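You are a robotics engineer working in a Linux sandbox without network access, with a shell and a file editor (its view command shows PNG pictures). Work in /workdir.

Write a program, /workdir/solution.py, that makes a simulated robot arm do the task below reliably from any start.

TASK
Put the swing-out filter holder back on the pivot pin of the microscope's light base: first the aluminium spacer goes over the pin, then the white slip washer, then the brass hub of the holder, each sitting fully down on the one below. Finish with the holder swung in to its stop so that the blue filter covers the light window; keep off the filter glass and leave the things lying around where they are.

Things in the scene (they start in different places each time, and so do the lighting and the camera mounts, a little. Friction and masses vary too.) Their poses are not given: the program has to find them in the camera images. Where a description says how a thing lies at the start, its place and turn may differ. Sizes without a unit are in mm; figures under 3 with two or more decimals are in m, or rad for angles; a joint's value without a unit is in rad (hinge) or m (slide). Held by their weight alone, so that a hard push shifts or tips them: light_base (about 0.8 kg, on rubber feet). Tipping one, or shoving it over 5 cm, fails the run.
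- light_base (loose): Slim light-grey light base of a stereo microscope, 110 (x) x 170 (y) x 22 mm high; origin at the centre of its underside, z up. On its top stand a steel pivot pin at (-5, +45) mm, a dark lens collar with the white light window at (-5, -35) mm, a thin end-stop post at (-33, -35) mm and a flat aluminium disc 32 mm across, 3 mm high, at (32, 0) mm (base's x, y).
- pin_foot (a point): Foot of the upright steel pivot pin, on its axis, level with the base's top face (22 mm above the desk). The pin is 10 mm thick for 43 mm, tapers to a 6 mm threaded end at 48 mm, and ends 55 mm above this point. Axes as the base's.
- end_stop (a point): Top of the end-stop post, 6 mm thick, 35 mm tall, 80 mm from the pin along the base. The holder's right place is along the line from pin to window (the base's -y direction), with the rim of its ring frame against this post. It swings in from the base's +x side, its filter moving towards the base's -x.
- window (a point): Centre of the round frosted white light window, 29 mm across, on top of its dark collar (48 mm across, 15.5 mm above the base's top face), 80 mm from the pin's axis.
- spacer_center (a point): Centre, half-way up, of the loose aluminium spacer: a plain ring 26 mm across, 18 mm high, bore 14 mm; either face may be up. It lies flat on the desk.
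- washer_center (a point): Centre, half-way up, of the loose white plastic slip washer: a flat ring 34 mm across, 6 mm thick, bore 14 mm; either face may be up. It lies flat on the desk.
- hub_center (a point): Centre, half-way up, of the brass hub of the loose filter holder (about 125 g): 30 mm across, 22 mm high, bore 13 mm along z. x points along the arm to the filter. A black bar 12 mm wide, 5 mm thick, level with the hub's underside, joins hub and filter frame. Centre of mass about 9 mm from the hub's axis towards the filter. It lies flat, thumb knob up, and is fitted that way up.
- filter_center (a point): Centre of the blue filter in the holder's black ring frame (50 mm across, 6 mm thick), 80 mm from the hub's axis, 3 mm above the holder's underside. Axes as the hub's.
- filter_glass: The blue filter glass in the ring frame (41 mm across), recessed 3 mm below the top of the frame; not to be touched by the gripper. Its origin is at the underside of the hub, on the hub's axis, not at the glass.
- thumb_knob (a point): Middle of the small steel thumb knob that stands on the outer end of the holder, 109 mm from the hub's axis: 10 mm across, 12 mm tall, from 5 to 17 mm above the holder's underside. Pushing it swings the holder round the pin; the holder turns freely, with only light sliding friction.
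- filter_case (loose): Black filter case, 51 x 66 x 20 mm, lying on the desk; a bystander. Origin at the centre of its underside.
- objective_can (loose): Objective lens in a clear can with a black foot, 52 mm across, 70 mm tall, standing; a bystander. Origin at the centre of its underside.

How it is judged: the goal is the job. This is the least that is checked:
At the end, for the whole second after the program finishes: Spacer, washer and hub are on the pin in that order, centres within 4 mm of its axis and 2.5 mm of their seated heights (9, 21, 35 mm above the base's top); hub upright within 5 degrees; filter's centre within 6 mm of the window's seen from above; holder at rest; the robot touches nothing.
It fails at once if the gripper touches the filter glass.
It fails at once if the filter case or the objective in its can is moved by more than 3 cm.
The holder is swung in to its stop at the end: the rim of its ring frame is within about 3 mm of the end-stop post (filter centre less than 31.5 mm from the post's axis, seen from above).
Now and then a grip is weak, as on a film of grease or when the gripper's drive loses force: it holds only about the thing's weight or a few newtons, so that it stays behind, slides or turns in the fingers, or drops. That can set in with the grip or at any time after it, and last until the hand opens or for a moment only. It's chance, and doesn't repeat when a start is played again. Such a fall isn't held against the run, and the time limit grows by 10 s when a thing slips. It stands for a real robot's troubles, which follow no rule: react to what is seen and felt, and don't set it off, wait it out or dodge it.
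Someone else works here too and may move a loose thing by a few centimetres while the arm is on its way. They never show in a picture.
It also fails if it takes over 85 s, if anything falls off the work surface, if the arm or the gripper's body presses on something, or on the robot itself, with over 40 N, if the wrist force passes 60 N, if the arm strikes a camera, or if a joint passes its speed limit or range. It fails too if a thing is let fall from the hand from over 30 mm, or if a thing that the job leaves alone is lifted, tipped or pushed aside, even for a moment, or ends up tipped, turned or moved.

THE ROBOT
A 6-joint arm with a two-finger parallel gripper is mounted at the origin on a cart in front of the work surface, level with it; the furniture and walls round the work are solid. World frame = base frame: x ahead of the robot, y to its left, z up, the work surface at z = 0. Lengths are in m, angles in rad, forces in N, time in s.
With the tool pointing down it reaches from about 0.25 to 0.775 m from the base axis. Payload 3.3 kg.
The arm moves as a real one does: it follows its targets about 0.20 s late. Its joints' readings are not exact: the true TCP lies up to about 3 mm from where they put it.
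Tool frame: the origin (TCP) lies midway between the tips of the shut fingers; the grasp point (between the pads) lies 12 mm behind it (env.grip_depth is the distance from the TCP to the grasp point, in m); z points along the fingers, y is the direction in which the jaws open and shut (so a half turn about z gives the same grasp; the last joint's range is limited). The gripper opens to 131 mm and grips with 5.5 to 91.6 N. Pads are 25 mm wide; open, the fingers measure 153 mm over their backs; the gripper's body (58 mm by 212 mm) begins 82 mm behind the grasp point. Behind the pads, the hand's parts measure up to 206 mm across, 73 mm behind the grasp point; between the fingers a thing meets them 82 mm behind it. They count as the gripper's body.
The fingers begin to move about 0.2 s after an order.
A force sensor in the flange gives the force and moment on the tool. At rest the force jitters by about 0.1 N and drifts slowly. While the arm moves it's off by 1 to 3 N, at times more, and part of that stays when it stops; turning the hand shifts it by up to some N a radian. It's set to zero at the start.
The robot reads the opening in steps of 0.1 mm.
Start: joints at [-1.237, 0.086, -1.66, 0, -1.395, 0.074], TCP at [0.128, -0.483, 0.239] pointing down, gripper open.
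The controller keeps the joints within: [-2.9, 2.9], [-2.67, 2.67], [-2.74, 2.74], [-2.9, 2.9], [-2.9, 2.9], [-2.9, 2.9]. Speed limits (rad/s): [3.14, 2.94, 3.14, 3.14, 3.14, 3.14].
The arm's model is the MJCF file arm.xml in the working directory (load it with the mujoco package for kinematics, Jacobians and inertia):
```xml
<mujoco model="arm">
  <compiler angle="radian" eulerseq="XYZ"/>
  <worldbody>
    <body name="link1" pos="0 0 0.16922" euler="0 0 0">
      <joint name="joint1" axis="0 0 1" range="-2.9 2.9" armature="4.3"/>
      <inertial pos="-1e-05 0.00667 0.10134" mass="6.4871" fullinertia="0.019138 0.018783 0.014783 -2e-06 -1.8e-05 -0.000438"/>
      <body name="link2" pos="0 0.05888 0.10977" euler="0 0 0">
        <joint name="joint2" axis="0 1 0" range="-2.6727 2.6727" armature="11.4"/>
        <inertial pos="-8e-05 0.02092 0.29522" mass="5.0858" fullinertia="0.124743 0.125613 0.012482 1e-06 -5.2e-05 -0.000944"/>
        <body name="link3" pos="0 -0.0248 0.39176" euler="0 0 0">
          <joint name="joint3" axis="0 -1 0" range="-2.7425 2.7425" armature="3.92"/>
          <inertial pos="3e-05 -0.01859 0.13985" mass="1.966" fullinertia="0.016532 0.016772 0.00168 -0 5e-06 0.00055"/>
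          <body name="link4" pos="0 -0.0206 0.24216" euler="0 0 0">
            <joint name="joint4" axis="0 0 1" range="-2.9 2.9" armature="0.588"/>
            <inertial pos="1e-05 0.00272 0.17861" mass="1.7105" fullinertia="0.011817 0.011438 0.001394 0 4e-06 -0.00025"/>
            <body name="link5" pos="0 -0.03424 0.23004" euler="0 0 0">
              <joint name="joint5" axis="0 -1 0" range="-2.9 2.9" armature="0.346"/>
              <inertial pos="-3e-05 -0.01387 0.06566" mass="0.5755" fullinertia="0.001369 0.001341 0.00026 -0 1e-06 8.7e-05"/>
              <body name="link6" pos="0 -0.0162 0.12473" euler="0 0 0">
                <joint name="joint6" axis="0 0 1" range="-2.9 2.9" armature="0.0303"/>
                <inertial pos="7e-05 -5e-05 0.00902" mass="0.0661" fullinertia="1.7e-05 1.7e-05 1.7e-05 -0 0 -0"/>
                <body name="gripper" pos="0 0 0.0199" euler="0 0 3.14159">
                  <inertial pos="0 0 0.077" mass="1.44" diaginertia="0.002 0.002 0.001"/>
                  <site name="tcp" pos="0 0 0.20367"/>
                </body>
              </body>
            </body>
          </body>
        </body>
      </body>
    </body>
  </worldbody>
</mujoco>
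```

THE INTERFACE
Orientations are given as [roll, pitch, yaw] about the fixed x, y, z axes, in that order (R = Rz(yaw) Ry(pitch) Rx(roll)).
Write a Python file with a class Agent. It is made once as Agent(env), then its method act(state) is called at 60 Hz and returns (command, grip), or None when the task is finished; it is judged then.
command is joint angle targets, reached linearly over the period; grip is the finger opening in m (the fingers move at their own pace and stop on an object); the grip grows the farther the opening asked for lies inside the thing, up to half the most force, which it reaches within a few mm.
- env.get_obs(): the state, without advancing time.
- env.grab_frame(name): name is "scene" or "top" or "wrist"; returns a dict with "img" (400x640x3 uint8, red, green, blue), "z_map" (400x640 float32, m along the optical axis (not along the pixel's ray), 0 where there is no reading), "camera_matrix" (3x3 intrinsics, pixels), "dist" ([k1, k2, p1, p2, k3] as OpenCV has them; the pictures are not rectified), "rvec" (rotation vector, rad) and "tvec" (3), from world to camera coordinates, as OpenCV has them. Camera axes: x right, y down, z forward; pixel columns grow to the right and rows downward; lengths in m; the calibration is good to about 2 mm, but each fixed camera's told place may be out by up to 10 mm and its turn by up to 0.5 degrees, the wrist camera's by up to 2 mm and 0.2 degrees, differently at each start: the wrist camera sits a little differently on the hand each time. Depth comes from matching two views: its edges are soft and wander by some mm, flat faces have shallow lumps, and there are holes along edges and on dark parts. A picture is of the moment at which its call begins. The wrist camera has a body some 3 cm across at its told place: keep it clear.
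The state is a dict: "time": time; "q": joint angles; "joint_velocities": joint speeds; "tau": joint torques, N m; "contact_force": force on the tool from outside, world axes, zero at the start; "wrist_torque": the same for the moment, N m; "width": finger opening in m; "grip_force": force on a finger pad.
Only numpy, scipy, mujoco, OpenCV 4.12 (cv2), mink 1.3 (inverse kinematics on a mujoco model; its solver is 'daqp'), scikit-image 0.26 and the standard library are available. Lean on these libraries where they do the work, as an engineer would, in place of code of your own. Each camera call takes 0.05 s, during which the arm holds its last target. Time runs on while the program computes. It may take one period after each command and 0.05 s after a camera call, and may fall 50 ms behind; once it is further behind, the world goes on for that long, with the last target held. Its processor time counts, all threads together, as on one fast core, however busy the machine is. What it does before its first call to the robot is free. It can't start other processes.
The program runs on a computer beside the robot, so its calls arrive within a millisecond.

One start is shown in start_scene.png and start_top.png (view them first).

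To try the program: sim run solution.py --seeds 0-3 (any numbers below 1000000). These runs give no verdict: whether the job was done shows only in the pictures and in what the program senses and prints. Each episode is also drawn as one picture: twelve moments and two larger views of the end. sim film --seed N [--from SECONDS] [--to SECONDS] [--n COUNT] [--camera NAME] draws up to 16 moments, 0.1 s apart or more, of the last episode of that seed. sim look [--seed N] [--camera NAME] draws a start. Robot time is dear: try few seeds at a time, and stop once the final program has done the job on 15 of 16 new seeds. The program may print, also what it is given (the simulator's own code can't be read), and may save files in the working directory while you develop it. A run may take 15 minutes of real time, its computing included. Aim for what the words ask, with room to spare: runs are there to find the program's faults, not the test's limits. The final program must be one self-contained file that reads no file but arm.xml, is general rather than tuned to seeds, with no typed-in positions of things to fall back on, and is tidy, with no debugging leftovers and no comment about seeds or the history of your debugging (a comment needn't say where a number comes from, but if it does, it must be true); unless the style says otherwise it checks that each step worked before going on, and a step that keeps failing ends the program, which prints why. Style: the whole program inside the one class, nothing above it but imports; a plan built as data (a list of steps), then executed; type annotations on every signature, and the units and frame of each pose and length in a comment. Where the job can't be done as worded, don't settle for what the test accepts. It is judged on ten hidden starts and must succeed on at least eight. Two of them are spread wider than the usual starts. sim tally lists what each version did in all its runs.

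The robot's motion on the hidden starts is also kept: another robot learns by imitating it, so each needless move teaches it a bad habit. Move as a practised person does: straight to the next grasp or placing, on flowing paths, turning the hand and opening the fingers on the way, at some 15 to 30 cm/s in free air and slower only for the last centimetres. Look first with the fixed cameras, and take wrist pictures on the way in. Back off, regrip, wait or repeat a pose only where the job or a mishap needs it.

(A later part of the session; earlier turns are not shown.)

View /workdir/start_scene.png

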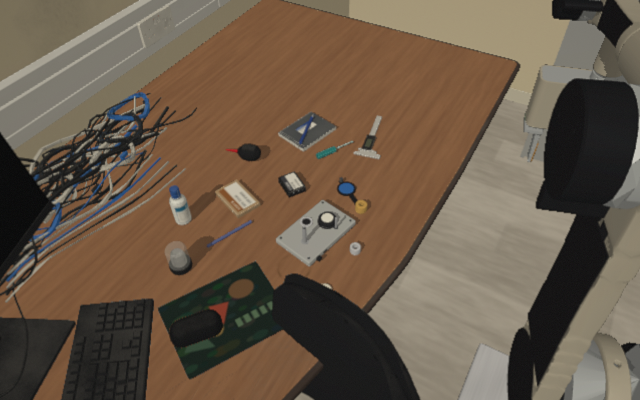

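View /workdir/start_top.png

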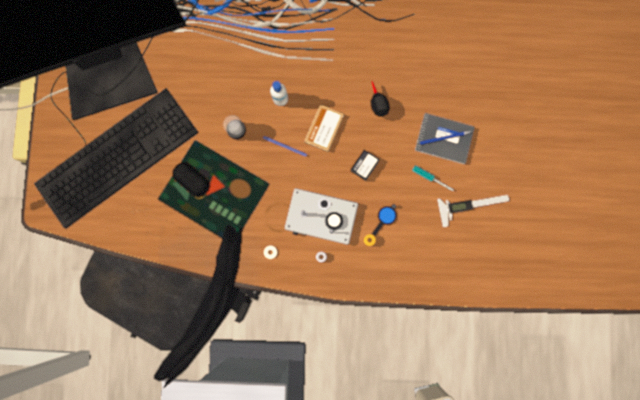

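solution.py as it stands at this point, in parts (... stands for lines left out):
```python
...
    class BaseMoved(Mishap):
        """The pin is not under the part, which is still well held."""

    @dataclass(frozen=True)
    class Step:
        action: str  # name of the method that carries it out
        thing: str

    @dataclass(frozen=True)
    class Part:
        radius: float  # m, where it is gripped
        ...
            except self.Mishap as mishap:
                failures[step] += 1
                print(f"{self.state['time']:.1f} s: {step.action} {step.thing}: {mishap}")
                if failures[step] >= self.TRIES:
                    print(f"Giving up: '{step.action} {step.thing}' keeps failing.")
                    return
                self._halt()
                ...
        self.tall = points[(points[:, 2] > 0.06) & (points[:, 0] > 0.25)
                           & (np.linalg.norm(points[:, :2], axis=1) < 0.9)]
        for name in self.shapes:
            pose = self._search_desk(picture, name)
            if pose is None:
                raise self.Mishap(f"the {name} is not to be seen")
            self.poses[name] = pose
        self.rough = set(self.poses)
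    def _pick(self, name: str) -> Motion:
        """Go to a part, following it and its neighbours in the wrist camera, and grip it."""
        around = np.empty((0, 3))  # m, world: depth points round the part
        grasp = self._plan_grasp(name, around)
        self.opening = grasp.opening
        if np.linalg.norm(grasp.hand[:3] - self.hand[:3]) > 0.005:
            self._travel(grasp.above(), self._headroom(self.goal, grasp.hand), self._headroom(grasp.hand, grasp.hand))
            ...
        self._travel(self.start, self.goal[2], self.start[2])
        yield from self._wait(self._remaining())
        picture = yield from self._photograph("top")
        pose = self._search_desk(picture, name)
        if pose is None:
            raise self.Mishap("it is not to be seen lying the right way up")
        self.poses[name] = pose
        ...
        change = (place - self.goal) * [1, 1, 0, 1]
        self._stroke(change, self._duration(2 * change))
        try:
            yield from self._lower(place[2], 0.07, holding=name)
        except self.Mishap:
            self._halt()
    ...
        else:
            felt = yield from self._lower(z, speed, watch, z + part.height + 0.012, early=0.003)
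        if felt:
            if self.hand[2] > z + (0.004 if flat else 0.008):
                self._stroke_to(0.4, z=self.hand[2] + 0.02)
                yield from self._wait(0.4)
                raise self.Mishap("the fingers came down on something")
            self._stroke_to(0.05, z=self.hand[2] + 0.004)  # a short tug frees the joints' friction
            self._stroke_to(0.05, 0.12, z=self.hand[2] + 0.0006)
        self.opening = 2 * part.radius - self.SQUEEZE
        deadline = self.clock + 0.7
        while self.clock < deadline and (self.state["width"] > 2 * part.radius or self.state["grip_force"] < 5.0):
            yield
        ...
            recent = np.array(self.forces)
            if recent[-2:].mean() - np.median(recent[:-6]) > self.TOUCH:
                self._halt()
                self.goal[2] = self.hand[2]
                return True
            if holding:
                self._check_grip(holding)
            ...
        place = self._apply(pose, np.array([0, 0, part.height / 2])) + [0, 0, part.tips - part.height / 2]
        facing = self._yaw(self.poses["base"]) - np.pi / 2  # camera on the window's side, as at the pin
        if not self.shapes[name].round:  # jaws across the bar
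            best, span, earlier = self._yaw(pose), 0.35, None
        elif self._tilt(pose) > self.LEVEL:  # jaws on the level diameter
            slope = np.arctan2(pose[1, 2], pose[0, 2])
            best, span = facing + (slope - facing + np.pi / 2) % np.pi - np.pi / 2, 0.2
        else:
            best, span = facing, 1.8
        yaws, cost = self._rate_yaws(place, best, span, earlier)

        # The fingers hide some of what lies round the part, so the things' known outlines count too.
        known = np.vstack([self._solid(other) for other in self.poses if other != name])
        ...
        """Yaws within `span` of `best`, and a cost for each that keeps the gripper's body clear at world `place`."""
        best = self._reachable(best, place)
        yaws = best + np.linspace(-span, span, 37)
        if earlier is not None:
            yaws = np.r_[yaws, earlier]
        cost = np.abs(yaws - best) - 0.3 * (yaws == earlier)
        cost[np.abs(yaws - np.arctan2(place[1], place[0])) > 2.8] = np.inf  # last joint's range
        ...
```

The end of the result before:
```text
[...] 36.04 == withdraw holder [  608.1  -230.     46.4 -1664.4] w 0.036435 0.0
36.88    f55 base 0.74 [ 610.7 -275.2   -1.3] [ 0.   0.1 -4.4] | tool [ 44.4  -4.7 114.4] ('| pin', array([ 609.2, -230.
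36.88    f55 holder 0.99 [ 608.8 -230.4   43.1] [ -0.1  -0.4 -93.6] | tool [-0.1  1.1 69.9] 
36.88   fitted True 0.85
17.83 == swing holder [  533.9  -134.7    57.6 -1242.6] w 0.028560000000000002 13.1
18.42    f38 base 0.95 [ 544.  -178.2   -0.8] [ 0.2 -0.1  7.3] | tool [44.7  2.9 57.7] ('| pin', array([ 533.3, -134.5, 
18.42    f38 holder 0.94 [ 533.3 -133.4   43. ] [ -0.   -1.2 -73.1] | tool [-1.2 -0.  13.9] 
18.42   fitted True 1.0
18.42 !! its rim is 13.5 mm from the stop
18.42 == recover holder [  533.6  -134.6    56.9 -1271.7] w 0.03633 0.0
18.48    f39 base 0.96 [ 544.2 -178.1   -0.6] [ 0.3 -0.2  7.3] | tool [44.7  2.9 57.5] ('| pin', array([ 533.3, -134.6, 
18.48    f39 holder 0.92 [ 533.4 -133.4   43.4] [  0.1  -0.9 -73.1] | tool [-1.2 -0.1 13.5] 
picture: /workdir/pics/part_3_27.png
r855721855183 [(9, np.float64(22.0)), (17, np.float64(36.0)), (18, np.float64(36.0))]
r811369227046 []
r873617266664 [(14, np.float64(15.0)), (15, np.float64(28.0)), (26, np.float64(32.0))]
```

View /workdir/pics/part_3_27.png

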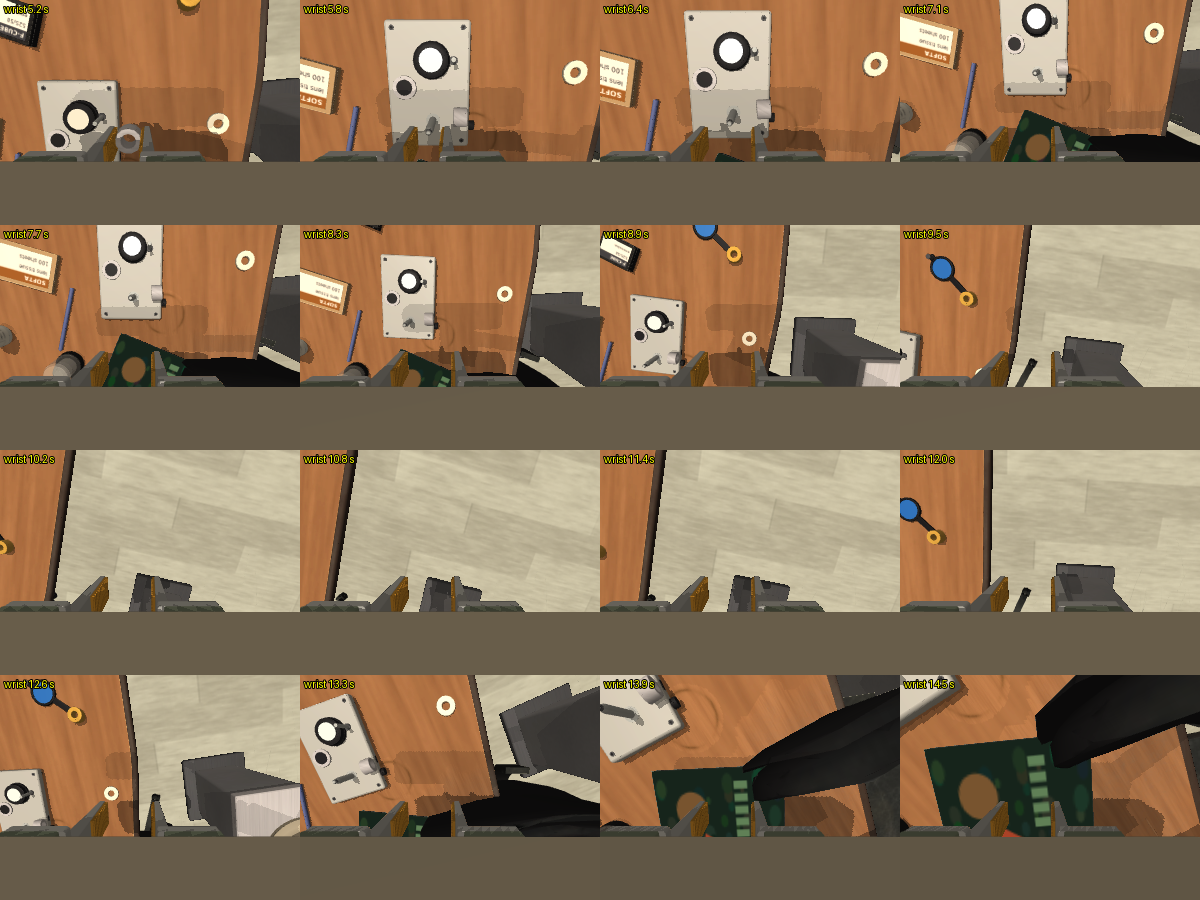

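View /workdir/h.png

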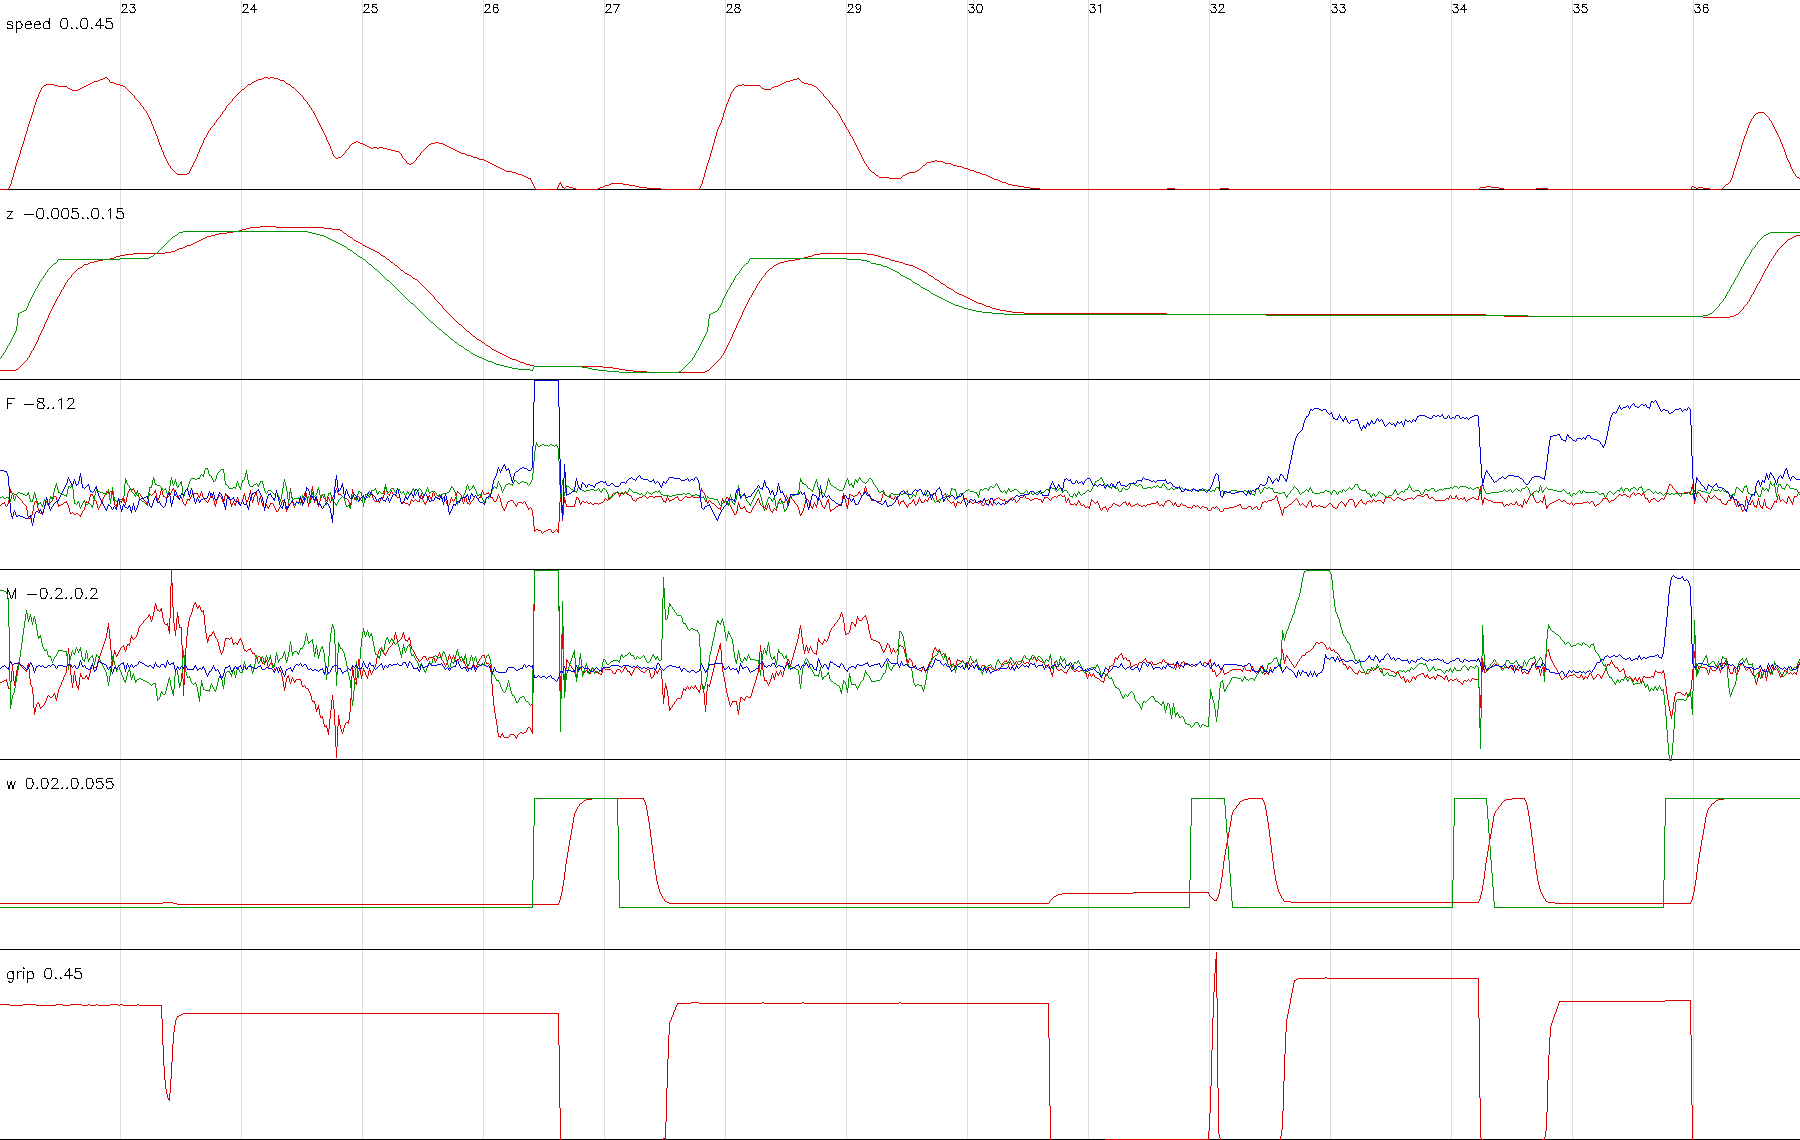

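```bash
cd /workdir; python3 - <<'E'
s=open('solution.py').read()
def rep(a,b):
    global s
    assert s.count(a)==1,(s.count(a),a); s=s.replace(a,b)
rep('''    @dataclass(frozen=True)
    class Step:''','''    class Lost(Mishap):
        """Every look for a part has failed, so trying again is of no use."""

    @dataclass(frozen=True)
    class Step:''')
rep('''                if failures[step] >= self.TRIES:
                    print(f"Giving up: '{step.action} {step.thing}' keeps failing.")''','''                if failures[step] >= self.TRIES or isinstance(mishap, self.Lost):
                    print(f"Giving up on '{step.action} {step.thing}': {mishap}.")''')
rep('''        pose = self._search_desk(picture, name)
        if pose is None:
            raise self.Mishap("it is not to be seen lying the right way up")''','''        pose = self._search_desk(picture, name)
        if pose is None or self._fit(picture, name, pose, self.RESTING)[1] < 0.85:  # the best hit may be clutter
            raise self.Lost("it is nowhere to be seen lying on its face")''')
rep('''        if felt:
            if self.hand[2] > z + (0.004 if flat else 0.008):
                self._stroke_to(0.4, z=self.hand[2] + 0.02)
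                yield from self._wait(0.4)
                raise self.Mishap("the fingers came down on something")
            self._stroke_to(0.05, z=self.hand[2] + 0.004)  # a short tug frees the joints' friction
            self._stroke_to(0.05, 0.12, z=self.hand[2] + 0.0006)
''','''        if felt and self.hand[2] > z + (0.004 if flat else 0.008):
            self._stroke_to(0.4, z=self.hand[2] + 0.02)
            yield from self._wait(0.4)
            raise self.Mishap("the fingers came down on something")
        while abs(self.hand[3] - self.goal[3]) > 0.03 and self.clock < self.path_end + 0.4:
            yield
''')
rep('''                self.goal[2] = self.hand[2]
''','''                self.goal[2] = self.hand[2] + 0.004  # a short tug, or the joints' friction keeps the pressure on
                self._stroke_to(0.05, 0.12, z=self.hand[2] + 0.0006)
''')
rep("yield from self._lower(place[2], 0.07, holding=name)","yield from self._lower(place[2], 0.06, holding=name, creep=0.005)")
rep("        grasp = self._plan_grasp(name, around)\n","        in_place = self._distance(self.hand, self.poses[name][:3, 3]) < 0.01\n        grasp = self._plan_grasp(name, around, self.goal[3] if in_place else None)\n")
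rep("best, span, earlier = self._yaw(pose), 0.35, None","best, span = self._yaw(pose), 0.35")
rep("        if earlier is not None:\n","        if earlier is not None and abs(earlier - best) <= span:\n")
rep("        yaws, cost = self._rate_yaws(place, best, span, earlier)\n","        yaws, cost = self._rate_yaws(place, best, span, earlier)\n")
open('solution.py','w').write(s)
E
cat solution.py
```

```text
"""Stack spacer, washer and filter holder on the light base's pin, and swing the holder in.

Units are m, rad, N and s. A *pose* is a 4x4 matrix from a thing's own frame (origin at the centre
of its underside, z up) to the world frame, unless said otherwise. A *hand pose* is [x, y, z, yaw]
of the TCP in the world frame, with the fingers pointing down.
"""
from collections import Counter, deque
from dataclasses import dataclass
from operator import itemgetter
from typing import Any, Callable, Generator

import cv2
import mink
import mujoco
import numpy as np
from scipy.spatial.transform import Rotation


class Agent:
    Motion = Generator[None, None, Any]  # yields once per control period

    class Mishap(Exception):
        """A step did not work; the message says why."""

    class BaseMoved(Mishap):
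        """The pin is not under the part, which is still well held."""

    class Lost(Mishap):
        """Every look for a part has failed, so trying again is of no use."""

    @dataclass(frozen=True)
    class Step:
        action: str  # name of the method that carries it out
        thing: str

    @dataclass(frozen=True)
    class Part:
        radius: float  # m, where it is gripped
        height: float  # m
        tips: float  # m, fingertips above the part's underside in the grasp; 0: found by touch
        seat: float  # m, underside above the base's top face when fitted

    @dataclass(frozen=True)
    class Grasp:
        hand: np.ndarray  # hand pose
        opening: float  # m, on the way down
        hover: float  # m, world height down to which the hand may still turn and shift
        tight: bool  # a finger may graze something on the way down

        def above(self) -> np.ndarray:
            return np.r_[self.hand[:2], self.hover, self.hand[3]]

    @dataclass(frozen=True)
    class Shape:
        """What the cameras see of a thing, in its own frame."""
        edges: np.ndarray  # m, points on brightness edges
        normals: np.ndarray  # unit vectors across the edges, towards the brighter side
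        weights: np.ndarray  # how sharply each edge point is defined, 0..1
        walls: np.ndarray  # 1 at the top of an upright wall, -1 at its foot, else 0
        faces: np.ndarray  # m, points on flat faces, for the depth map
        tone: str  # which of a picture's tones shows the edges best
        round: bool  # looks the same at any yaw
        in_view: float  # share of the edges that must be in view

    @dataclass(frozen=True)
    class Picture:
        colour: np.ndarray  # RGB
        tones: dict[str, np.ndarray]  # grey images in which the things stand out
        depth: np.ndarray  # m along the optical axis, 0 where unknown
        matrix: np.ndarray  # intrinsics, px
        dist: np.ndarray
        view: np.ndarray  # 4x4, world frame to camera frame
        tool: np.ndarray  # 4x4, tool frame to world frame, when it was taken

    PARTS = {"spacer": Part(0.013, 0.018, 0.004, 0.0),
             "washer": Part(0.017, 0.006, 0.0, 0.018),
             "holder": Part(0.015, 0.022, 0.004, 0.024)}

    # Base frame, m.
    BASE_TOP = 0.022
    PIN_FOOT = np.array([-0.005, 0.045, BASE_TOP])
    PIN_LENGTH = 0.055
    WINDOW = np.array([-0.005, -0.035, BASE_TOP + 0.0155])
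    STOP_POST = np.array([-0.033, -0.035, BASE_TOP + 0.035])
    BASE_JUTS = np.array([[x, y, 0.022] for x in (-0.055, 0.055) for y in (-0.085, 0.085)]  # corners
                         + [[-0.066, y, 0.016] for y in (0.044, 0.052, 0.060)])  # knob on its side
    # Holder frame, m.
    FILTER = np.array([0.080, 0.0, 0.003])
    STOP_DISTANCE = 0.028  # m, filter's centre to the post's axis when the rim touches
    SWUNG_OUT = 0.20  # rad short of the stop at which the holder goes on the pin

    PERIOD = 1 / 60  # s
    EXPOSURE = 0.05  # s that a camera call takes
    LOOK_EVERY = 0.25  # s between wrist pictures on the way in
    SPEED = 0.21  # m/s, mean speed in free air
    TURN_SPEED = 1.2  # rad/s, mean
    JAW_ROOM = 0.018  # m, opening beyond a part's diameter
    TIGHT_ROOM = 0.009  # m, the same in a tight spot
    SQUEEZE = 0.0022  # m, opening asked for inside a part's diameter
    TOUCH = 3.5  # N, rise in upward force that counts as contact
    LEVEL = 0.09  # rad, greatest tilt at which a part can go on the pin
    RESTING = (0.02, 0.02, 0.003, 0.004, 0.004, 0.2)  # freedom (see _refine) of a thing lying flat
    FALLEN = (0.02, 0.02, 0.02, 0.3, 0.3, 0.2)  # the same for one that may lean on something
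    TRIES = 4  # failures of one step that end the program

    def __init__(self, env: Any) -> None:
        self.env = env
        self.arm = mink.Configuration(mujoco.MjModel.from_xml_path("arm.xml"))
        self.sensed_arm = mink.Configuration(self.arm.model)
        self.tcp_task = mink.FrameTask("tcp", "site", position_cost=1.0, orientation_cost=1.0)
        self.shapes = self._make_shapes()
        self.poses: dict[str, np.ndarray] = {}
        self.rough: set[str] = set()  # things placed by the top camera alone
        self.held = np.eye(4)  # the gripped part's pose in the tool frame
        self.homes: dict[str, tuple[np.ndarray, float]] = {}  # part's pose on the desk, hand's yaw there
        self.tall = np.empty((0, 3))  # m, world: points on whatever could meet the gripper's body
        self.forces: deque[float] = deque(maxlen=24)  # N, recent upward force on the tool
        self.clock = 0.0  # s, time along the commanded path
        self.lead = 0.0  # s by which the next target runs ahead of the clock
        self.last_look = -np.inf  # s, on the clock
        self.path_end = 0.0  # s, on the clock
        self.strokes: list[tuple[float, float, np.ndarray]] = []  # start, duration, hand pose change

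        self._sense(env.get_obs())
        self.arm.update(self.state["q"])
        self.start = self.hand.copy()  # a hand pose outside the top camera's view of the desk
        self.goal = self.hand.copy()  # hand pose at which all the strokes end
        self.opening = self.state["width"]  # m
        self.routine = self._execute(self._make_plan())

    def act(self, state: dict[str, Any]) -> tuple[np.ndarray, float] | None:
        self._sense(state)
        self.lead = 0.0
        try:
            next(self.routine)
        except StopIteration:
            return None
        self.clock += self.PERIOD
        return self._joints(self._path(self.clock + self.lead)), self.opening

    # ---------------------------------------------------------------- plan

    def _make_plan(self) -> list[Step]:
        plan = [self.Step("survey", "base")]
        for name in self.PARTS:
            plan += [self.Step("pick", name), self.Step("carry", name), self.Step("seat", name)]
            plan.append(self.Step("swing" if name == "holder" else "release", name))
        return plan + [self.Step("withdraw", "holder")]

    def _execute(self, plan: list[Step]) -> Motion:
        """Run the steps in turn; after a mishap, find the part again and go on from there."""
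        failures: Counter = Counter()
        index, astray = 0, False
        while index < len(plan):
            step = plan[index]
            try:
                if astray:
                    action = yield from self._recover(step.thing)
                    index, astray = plan.index(self.Step(action, step.thing)), False
                else:
                    yield from getattr(self, "_" + step.action)(step.thing)
                    index += 1
            except self.Mishap as mishap:
                failures[step] += 1
                print(f"{self.state['time']:.1f} s: {step.action} {step.thing}: {mishap}")
                if failures[step] >= self.TRIES or isinstance(mishap, self.Lost):
                    print(f"Giving up on '{step.action} {step.thing}': {mishap}.")
                    return
                self._halt()
                if isinstance(mishap, self.BaseMoved):
                    index = plan.index(self.Step("carry", step.thing))
                else:
                    astray = step.thing in self.PARTS
        print(f"{self.state['time']:.1f} s: done.")

    # ---------------------------------------------------------------- steps

    def _survey(self, _: str) -> Motion:
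        """Find everything roughly in the top camera."""
        picture = yield from self._photograph("top")
        points = self._cloud(picture, 2)
        self.tall = points[(points[:, 2] > 0.06) & (points[:, 0] > 0.25)
                           & (np.linalg.norm(points[:, :2], axis=1) < 0.9)]
        for name in self.shapes:
            pose = self._search_desk(picture, name)
            if pose is None:
                raise self.Mishap(f"the {name} is not to be seen")
            self.poses[name] = pose
        self.rough = set(self.poses)

    def _pick(self, name: str) -> Motion:
        """Go to a part, following it and its neighbours in the wrist camera, and grip it."""
        around = np.empty((0, 3))  # m, world: depth points round the part
        in_place = self._distance(self.hand, self.poses[name][:3, 3]) < 0.01
        grasp = self._plan_grasp(name, around, self.goal[3] if in_place else None)
        self.opening = grasp.opening
        if np.linalg.norm(grasp.hand[:3] - self.hand[:3]) > 0.005:
            self._travel(grasp.above(), self._headroom(self.goal, grasp.hand), self._headroom(grasp.hand, grasp.hand))
            seen = -np.inf  # s, when the part was last seen
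            while self.clock - seen > 0.05 or self._to_go() > 0.012 or self._offset() > 0.02:
                if self._offset() < 0.2 and self._look_due():
                    picture = yield from self._photograph("wrist")
                    shift = self._track(picture, name)
                    for other in self.poses:
                        if other in self.rough - {name} and self._distance(self._solid(other), grasp.hand).min() < 0.08:
                            self._track(picture, other)
                    if shift is not None:
                        points = self._cloud(picture, 3, nearest=0.2)
                        points = points[self._distance(points, self.poses[name][:3, 3]) < 0.06]
                        around = points if shift > 0.004 else np.vstack([around, points])
                        self._rest_on_support(name, points)
                        seen = self.clock
                    elif not self.strokes:
                        raise self.Mishap("it is not where it was")
                    grasp = self._plan_grasp(name, around, grasp.hand[3])
                    self.opening = grasp.opening
                    self._steer(grasp.above())
                yield
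        yield from self._grip(name, grasp)

    def _carry(self, name: str) -> Motion:
        """Bring the part over the pin, watching both the base and the part in the hand."""
        if self._tilt(self.tool @ self.held) > self.LEVEL:
            raise self.Mishap("it sits askew in the fingers")
        target = self._over_pin(name)
        near_pin = self._distance(self.hand, target) < 0.06
        self._travel(target, target[2] - 0.008 if near_pin else self.hand[2] + 0.02, target[2])
        seen = -np.inf  # s, when the base was last seen
        while self.clock - seen > 0.3 or self._to_go() > 0.003 or self._offset() > 0.015:
            self._check_grip(name)
            slipping = self.state["grip_force"] < 2.0
            if self._look_due():
                picture = yield from self._photograph("wrist")
                slipping |= self._watch_held(picture, name) > 0.002
                if self._offset() < 0.16 and self._track(picture, "base") is not None:
                    seen = self.clock
                elif not self.strokes and not self._find_base(picture):
                    raise self.Mishap("the base is not where it was")
                self._steer(self._over_pin(name, self.goal[3]))
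            if slipping and self._distance(self.hand, self.homes[name][0][:3, 3]) < 0.3 * self._offset():
                raise self.Mishap("the grip is giving way")  # further on, the pin is the nearer refuge
            yield

    def _seat(self, name: str) -> Motion:
        """Lower the part down the pin until it sits on the one below."""
        def watch(picture: Any) -> None:
            shift = self._track(picture, "base")
            if shift is not None and shift > 0.003:
                raise self.BaseMoved("the base has moved")
            self._steer(self._over_pin(name, self.goal[3]), level=True)

        seated = self._hand_for(self._seat_pose(name), self.goal[3])
        felt = yield from self._lower(seated[2] - 0.0005, 0.05, watch, self.goal[2] - 0.003, holding=name)
        short = self.hand[2] - seated[2]
        if felt and short > 0.02:
            raise self.Mishap(f"it stuck {short * 1000:.0f} mm above its seat")

    def _release(self, name: str) -> Motion:
        """Let go, and check on the way up that the part stays down on its seat."""
        yield from self._let_go(name)
        self._stroke_to(0.6, z=max(self._pin_tip() + 0.018, self.goal[2]))
        yield from self._wait(0.1)
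        picture = yield from self._photograph("wrist")
        self._check_fitted(picture, name)

    def _swing(self, name: str) -> Motion:
        """Turn the holder by its hub until its rim meets the stop, let go and check."""
        if not self._holding(name):
            yield from self._pick(name)
        angle = self._swing_angle(self.tool @ self.held)
        turning = 0.5 + abs(angle) / self.TURN_SPEED
        self._stroke_to(turning, yaw=self.goal[3] - angle + 0.02)
        self._stroke_to(0.8, turning - 0.3, yaw=self.goal[3] - 0.055)
        moment = self.state["wrist_torque"][2]
        while self.clock < self.path_end + 0.2:
            if self.state["wrist_torque"][2] - moment > 0.07:
                self._halt()
                self.goal[3] = self.hand[3]
                break
            yield
        yield from self._let_go(name)
        self.poses[name] = self.tool @ self.held
        picture = yield from self._photograph("wrist")
        self._check_swung_in(picture, name, 0.0022)

    def _withdraw(self, name: str) -> Motion:
        """Lift the hand clear, and take a last look at the holder."""
        self._stroke_to(0.6, z=self._pin_tip() + 0.04)
        yield from self._wait(0.75)
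        picture = yield from self._photograph("wrist")
        gap, off = self._check_swung_in(picture, name, 0.0027)
        print(f"Rim {gap * 1000:.1f} mm from the stop, filter {off * 1000:.1f} mm from the window's centre.")

    # ---------------------------------------------------------------- after a mishap

    def _recover(self, name: str) -> Motion:
        """Free the hand and find the part again; returns the action with which to go on."""
        if self._holding(name) and name in self.homes:
            yield from self._set_down(name)
        yield from self._let_go(name)
        self.poses[name] = self.tool @ self.held
        for lookout in self._lookouts():
< truncated lines 303-744 >
...(name: str, bore: float) -> tuple[list[np.ndarray], list[np.ndarray]]:
            part = self.PARTS[name]
            top, radius = [0, 0, part.height], part.radius - 0.0003  # the outline is faceted
            edges = [circle(top, radius, 40, -1, wall=1), circle(top, bore, 20, 1, wall=1)]
            if name == "spacer":  # in shadow its top and side look alike, but its foot shows
                edges.append(circle([0, 0, 0], radius, 30, -1, wall=-1))
            return edges, [circle(top, (part.radius + bore) / 2, 24)]

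        top, rim = self.BASE_TOP, self.BASE_TOP - 0.002
        base = [circle(self.WINDOW, 0.0145, 32, -1), circle([0.032, 0, top + 0.003], 0.0103, 28, 1),
                circle(self.WINDOW - [0, 0, 0.010], 0.024, 24, 1, 0.05)]
        flats = []
        for side in (-1, 1):
            base += [circle([side * 0.045, end * 0.075, top], 0.003, 8, 1) for end in (-1, 1)]
            base += [line([side * 0.0545, -0.075, rim], [side * 0.0545, 0.075, rim], 22, [-side, 0], 0.1),
                     line([-0.045, side * 0.0845, rim], [0.045, side * 0.0845, rim], 14, [0, -side], 0.1)]
            flats += [circle([side * 0.034, y, top], 0.008, 10) for y in (-0.067, 0.032, 0.06)]
        hub, hub_top = ring("holder", 0.0065)
        glass = self.FILTER + [0, 0, 0.0015]  # between the glass and the frame's top, which both make its edge
        holder = hub + [circle(glass, 0.020, 40, -1), circle(glass, 0.025, 20, 1, 0.1)]
        holder += [line([0.025, side * 0.006, 0.004], [0.05, side * 0.006, 0.004], 6, [0, side], 0.1)
                   for side in (-1, 1)]
        return {"base": shape(base, flats, "pale", False, 0.3),
                "spacer": shape(*ring("spacer", 0.007), "pale", True, 0.5),
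                "washer": shape(*ring("washer", 0.007), "pale", True, 0.5),
                "holder": shape(holder, hub_top + [circle(self.FILTER + [0, 0, 0.001], 0.011, 24)], "vivid", False, 0.7)}

    def _project(self, picture: Picture, points: np.ndarray) -> tuple[np.ndarray, np.ndarray, np.ndarray]:
        """Pixels, depths (m) and d(pixel)/d(point) of world points."""
        local = self._apply(picture.view, points)
        pixels, slopes = cv2.projectPoints(local, np.zeros(3), np.zeros(3), picture.matrix, picture.dist)
        return pixels[:, 0], local[:, 2], slopes[:, 3:6].reshape(-1, 2, 3) @ picture.view[:3, :3]

    @staticmethod
    def _sample(image: np.ndarray, pixels: np.ndarray, smooth: bool = True) -> np.ndarray:
        grid = pixels.reshape(len(pixels), -1, 2).astype(np.float32)
        values = cv2.remap(image, grid, None, cv2.INTER_LINEAR if smooth else cv2.INTER_NEAREST)
        return values.reshape(pixels.shape[:-1] + image.shape[2:])

    def _cloud(self, picture: Picture, stride: int, nearest: float = 0.0) -> np.ndarray:
        """World points of every `stride`-th pixel, leaving out what is within `nearest` m of the camera."""
        close = cv2.dilate(((picture.depth > 0) & (picture.depth < nearest)).astype(np.uint8), np.ones((13, 13)))
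        rows, columns = np.nonzero(((picture.depth > 0) & (close == 0))[::stride, ::stride])
        pixels = np.c_[columns, rows] * stride
        rays = cv2.undistortPoints(pixels[:, None].astype(float), picture.matrix, picture.dist)[:, 0]
        local = np.c_[rays, np.ones(len(rays))] * picture.depth[pixels[:, 1], pixels[:, 0], None]
        return self._apply(np.linalg.inv(picture.view), local)

    def _refine(self, picture: Picture, name: str, guess: np.ndarray, freedom: tuple[float, ...]) -> np.ndarray | None:
        """Fit a thing's pose to edges and depth, or None if it isn't there.

        `freedom` is how far the guess may be out: shifts (m) along and turns (rad) about the world axes.
        """
        pose, match = self._fit(picture, name, guess, freedom)
        return pose if match > 0.6 else None

    def _fit(self, picture: Picture, name: str, guess: np.ndarray, freedom: tuple[float, ...]) -> tuple[np.ndarray, float]:
        """Robust Gauss-Newton fit; returns the pose and the share of edge points in view that match."""
        shape, pose, total = self.shapes[name], guess.copy(), np.zeros(6)
        image = picture.tones[shape.tone]
        eye = np.linalg.inv(picture.view)[:3, 3]
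        prior = 1 / np.square(freedom)
        if shape.round:
            prior[5] = 1e8
        for reach in (6.0, 3.0, 2.0, 2.0):  # px searched to either side of each edge
            points = self._apply(pose, shape.edges)
            pixels, depths, slopes = self._project(picture, points)
            along = np.einsum("nij,nj->ni", slopes, np.cross([0, 0, 1], shape.normals) @ pose[:3, :3].T)
            across = np.c_[-along[:, 1], along[:, 0]] / np.linalg.norm(along, axis=1, keepdims=True)
            found = self._sample(picture.depth, pixels, smooth=False)
            in_view = (np.all((pixels > 3) & (pixels < np.array(image.shape[::-1]) - 4), axis=1)
                       & ((found == 0) | (found > depths * 0.95)))
            if in_view.mean() < shape.in_view:
                return pose, 0.0
            # Where a wall faces the camera, either its top or its foot may be the edge that shows.
            facing = np.einsum("ni,ni->n", shape.normals @ pose[:3, :3].T, points - eye) > 0.04 * depths
            quality = shape.weights * np.where(facing & (shape.walls != 0), 0.1, shape.walls >= 0)
            offsets = np.arange(-reach - 1, reach + 1.1, 0.5)
            profiles = self._sample(image, pixels[:, None] + offsets[:, None] * across[:, None])
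            rises = profiles[:, 2:] - profiles[:, :-2]
            offsets, rows = offsets[1:-1], np.arange(len(pixels))
            peak = np.argmax(rises[:, 1:-1] * (1 - 0.5 * (offsets[1:-1] / reach) ** 2), axis=1) + 1
            before, rise, after = (rises[rows, peak + k] for k in (-1, 0, 1))
            errors = offsets[peak] + 0.5 * np.clip((after - before) / np.maximum(4 * rise - 2 * before - 2 * after, 1e-6), -1, 1)
            sharp = in_view & (rise > 0.04 * profiles[rows, peak + 1] + 2)
            jacobian = self._twist(np.einsum("ni,nij->nj", across, slopes), points - pose[:3, 3])
            noise, trust = np.full(len(errors), 0.35), quality * sharp

            points = self._apply(pose, shape.faces)
            pixels, depths, _ = self._project(picture, points)
            found = self._sample(picture.depth, pixels, smooth=False)
            rows_z = self._twist(np.tile(picture.view[2, :3], (len(points), 1)), points - pose[:3, 3])
            jacobian, errors = np.vstack([jacobian, rows_z]), np.r_[errors, found - depths]
            noise, trust = np.r_[noise, 0.008 * depths], np.r_[trust, np.abs(found - depths) < 0.04 * depths]

            step = np.zeros(6)
            for slack in (reach, reach / 2, 1.0, 1.0):
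                weights = trust / noise ** 2 / (1 + ((errors - jacobian @ step) / (1.5 * slack * noise)) ** 2)
                step = np.linalg.solve(jacobian.T @ (weights[:, None] * jacobian) + np.diag(prior),
                                       jacobian.T @ (weights * errors) - prior * total)
            total += step
            pose[:3, :3] = Rotation.from_rotvec(step[3:]).as_matrix() @ pose[:3, :3]
            pose[:3, 3] += step[:3]
        misses = np.abs(errors - jacobian @ step)[:len(sharp)]
        match = float(np.average(sharp & (misses < 1.0), weights=in_view * np.sqrt(quality) + 1e-9))
        if shape.round and np.mean(np.abs(found - depths) < 0.002) > 0.6:  # a ring in the depth map makes up for faint edges
            pixel, depth, _ = self._project(picture, points.mean(axis=0, keepdims=True))
            match += 0.2 * bool(self._sample(picture.depth, pixel, smooth=False)[0] > depth[0] + 0.0025)
        return pose, match

    @staticmethod
    def _twist(gradients: np.ndarray, levers: np.ndarray) -> np.ndarray:
        """Jacobian rows for a shift and turn of a thing, from gradients by the place of its points."""
        return np.c_[gradients, np.cross(levers, gradients)]

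    def _search(self, picture: Picture, name: str, guess: np.ndarray, reach: float, turn: float,
                freedom: tuple[float, ...]) -> np.ndarray | None:
        """Find a thing lying flat at the height of `guess`, within `reach` m and `turn` rad of it.

        Its edges are correlated with the picture as seen from straight above, and the best hits refined.
        """
        shape = self.shapes[name]
        cell = (0.0015 if reach < 0.2 else 0.002) * (1 if shape.round else 2)  # m to a pixel
        tops = shape.walls >= 0
        level = guess[2, 3] + np.median(shape.edges[tops, 2])
        margin = int(np.linalg.norm(shape.edges[:, :2], axis=1).max() / cell) + 4
        half = int(reach / cell) + margin
        corner = guess[:2, 3] - half * cell
        to_camera = picture.view[:3] @ np.array([[cell, 0, corner[0]], [0, cell, corner[1]], [0, 0, level], [0, 0, 1]])
        grid, _ = cv2.initUndistortRectifyMap(picture.matrix, picture.dist, np.linalg.inv(to_camera),
                                              np.eye(3), (2 * half + 1,) * 2, cv2.CV_32FC2)
        plan = cv2.remap(picture.tones[shape.tone], grid, None, cv2.INTER_LINEAR,
                         borderMode=cv2.BORDER_REPLICATE)
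        plan = cv2.GaussianBlur(np.log(plan + 20), (0, 0), 0.9)
        slopes = np.dstack(np.gradient(plan)[::-1])
        slopes /= np.linalg.norm(slopes, axis=2, keepdims=True) + 0.03
        rows, columns = np.indices(plan.shape)
        found = cv2.remap(picture.depth, grid, None, cv2.INTER_NEAREST)
        expected = to_camera[2, 0] * columns + to_camera[2, 1] * rows + to_camera[2, 2]
        slopes[(found > 0) & (np.abs(found - expected) > 0.05)] = 0  # far above or below the thing

        size = cv2.getOptimalDFTSize(len(slopes))
        spectrum = cv2.dft(np.pad(slopes, [(0, size - len(slopes))] * 2 + [(0, 0)]))
        eye, candidates = np.linalg.inv(picture.view)[:3, 3], []
        count = 0 if shape.round else int(np.ceil(turn * margin / 3))
        for yaw in self._yaw(guess) + np.linspace(-turn, turn, 2 * count + 1) * (count > 0):
            pose = self._pose(guess[:3, 3], yaw)
            points = self._apply(pose, shape.edges[tops])
            points = eye + (points - eye) * (level - eye[2]) / (points[:, 2:] - eye[2])
            cells = np.clip(np.rint((points - pose[:3, 3])[:, :2] / cell).astype(int) + margin, 0, 2 * margin)
            template = np.zeros_like(spectrum)
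            np.add.at(template, (cells[:, 1], cells[:, 0]), shape.normals[tops] @ pose[:2, :3].T / len(cells))
            product = cv2.mulSpectrums(spectrum, cv2.dft(template, nonzeroRows=2 * margin + 1), 0, conjB=True)
            scores = cv2.idft(product)[:len(slopes) - 2 * margin, :len(slopes) - 2 * margin, 0].copy()
            for _ in range(3 if shape.round else 1):
                _, score, _, spot = cv2.minMaxLoc(scores)
                cv2.circle(scores, spot, 4, -1, -1)
                candidates.append((score, self._pose(np.r_[corner + (np.array(spot) + margin) * cell, guess[2, 3]], yaw)))
        candidates.sort(key=itemgetter(0), reverse=True)
        fits = [self._fit(picture, name, pose, freedom) for _, pose in candidates[:3]]
        fits = [(match, pose) for pose, match in fits
                if match > (0.7 if shape.round else 0.6) and self._is_plausible(picture, name, pose)]
        return max(fits, key=itemgetter(0))[1] if fits else None

    def _is_plausible(self, picture: Picture, name: str, pose: np.ndarray) -> bool:
        """Whether a thing's faces are at the right depth and, if pale, not the colour of wood or brass."""
        shape = self.shapes[name]
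        pixels, depths, _ = self._project(picture, self._apply(pose, shape.faces))
        at_depth = np.abs(self._sample(picture.depth, pixels, smooth=False) - depths) < 0.015 * depths
        red, _, blue = np.median(self._sample(picture.colour, pixels), axis=0)
        return bool(at_depth.mean() > 0.25 and (shape.tone != "pale" or blue > 0.6 * red))

    def _search_desk(self, picture: Picture, name: str) -> np.ndarray | None:
        """Search the desk within the arm's reach, under a fixed camera."""
        eye = np.linalg.inv(picture.view)[:3, 3]
        pose = self._search(picture, name, self._pose([eye[0], eye[1], 0], 0), 0.36, np.pi, self.RESTING)
        return None if pose is None else self._pose([*pose[:2, 3], 0.0], self._yaw(pose))

    def _track(self, picture: Picture, name: str) -> float | None:
        """Update a resting thing's pose; returns how far off it was in m, or None if it isn't seen."""
        known, freedom = self.poses[name], self.FALLEN
        if self._tilt(known) < self.LEVEL:
            known, freedom = self._pose(known[:3, 3], self._yaw(known)), self.RESTING
        pose = self._refine(picture, name, known, freedom)
        if pose is None:
            pose = self._search(picture, name, known, 0.065, 0.5, freedom)
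        if pose is None or abs(pose[2, 3] - known[2, 3]) > 0.008:
            return None
        self.poses[name] = pose
        shift = pose[:2, 3] - known[:2, 3]
        if name == "base" and name in self.rough and np.linalg.norm(shift) < 0.022:
            for other in self.rough - {name}:  # the top camera is out by the same for all things
                self.poses[other][:2, 3] += shift
            self.tall[:, :2] += shift
        self.rough.discard(name)
        return float(np.linalg.norm(shift))

    def _rest_on_support(self, name: str, points: np.ndarray) -> None:
        """Take a part's height from the surface round it (world points), which depth shows best."""
        pose = self.poses[name]
        beside = points[(self._distance(points, pose[:3, 3]) > self.PARTS[name].radius + 0.006)
                        & (np.abs(points[:, 2] - pose[2, 3]) < 0.004)]
        if len(beside) > 50 and self._tilt(pose) < self.LEVEL:
            pose[2, 3] = np.median(beside[:, 2])

    # ---------------------------------------------------------------- geometry

    @staticmethod
    def _pose(place: Any, yaw: float) -> np.ndarray:
        pose = np.eye(4)
        pose[:2, :2] = [[np.cos(yaw), -np.sin(yaw)], [np.sin(yaw), np.cos(yaw)]]
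        pose[:3, 3] = place
        return pose

    def _tool_pose(self, hand: np.ndarray) -> np.ndarray:
        """Tool frame to world frame, for a hand pose."""
        return self._pose(hand[:3], hand[3]) @ np.diag([1.0, -1.0, -1.0, 1.0])

    @staticmethod
    def _yaw(pose: np.ndarray) -> float:
        return float(np.arctan2(pose[1, 0], pose[0, 0]))

    @staticmethod
    def _tilt(pose: np.ndarray) -> float:
        return float(np.arccos(np.clip(pose[2, 2], -1, 1)))

    @staticmethod
    def _apply(pose: np.ndarray, points: np.ndarray) -> np.ndarray:
        return points @ pose[:3, :3].T + pose[:3, 3]

    @staticmethod
    def _distance(points: np.ndarray, place: np.ndarray) -> np.ndarray:
        """Distance in m as seen from above."""
        return np.linalg.norm(points[..., :2] - place[:2], axis=-1)
```

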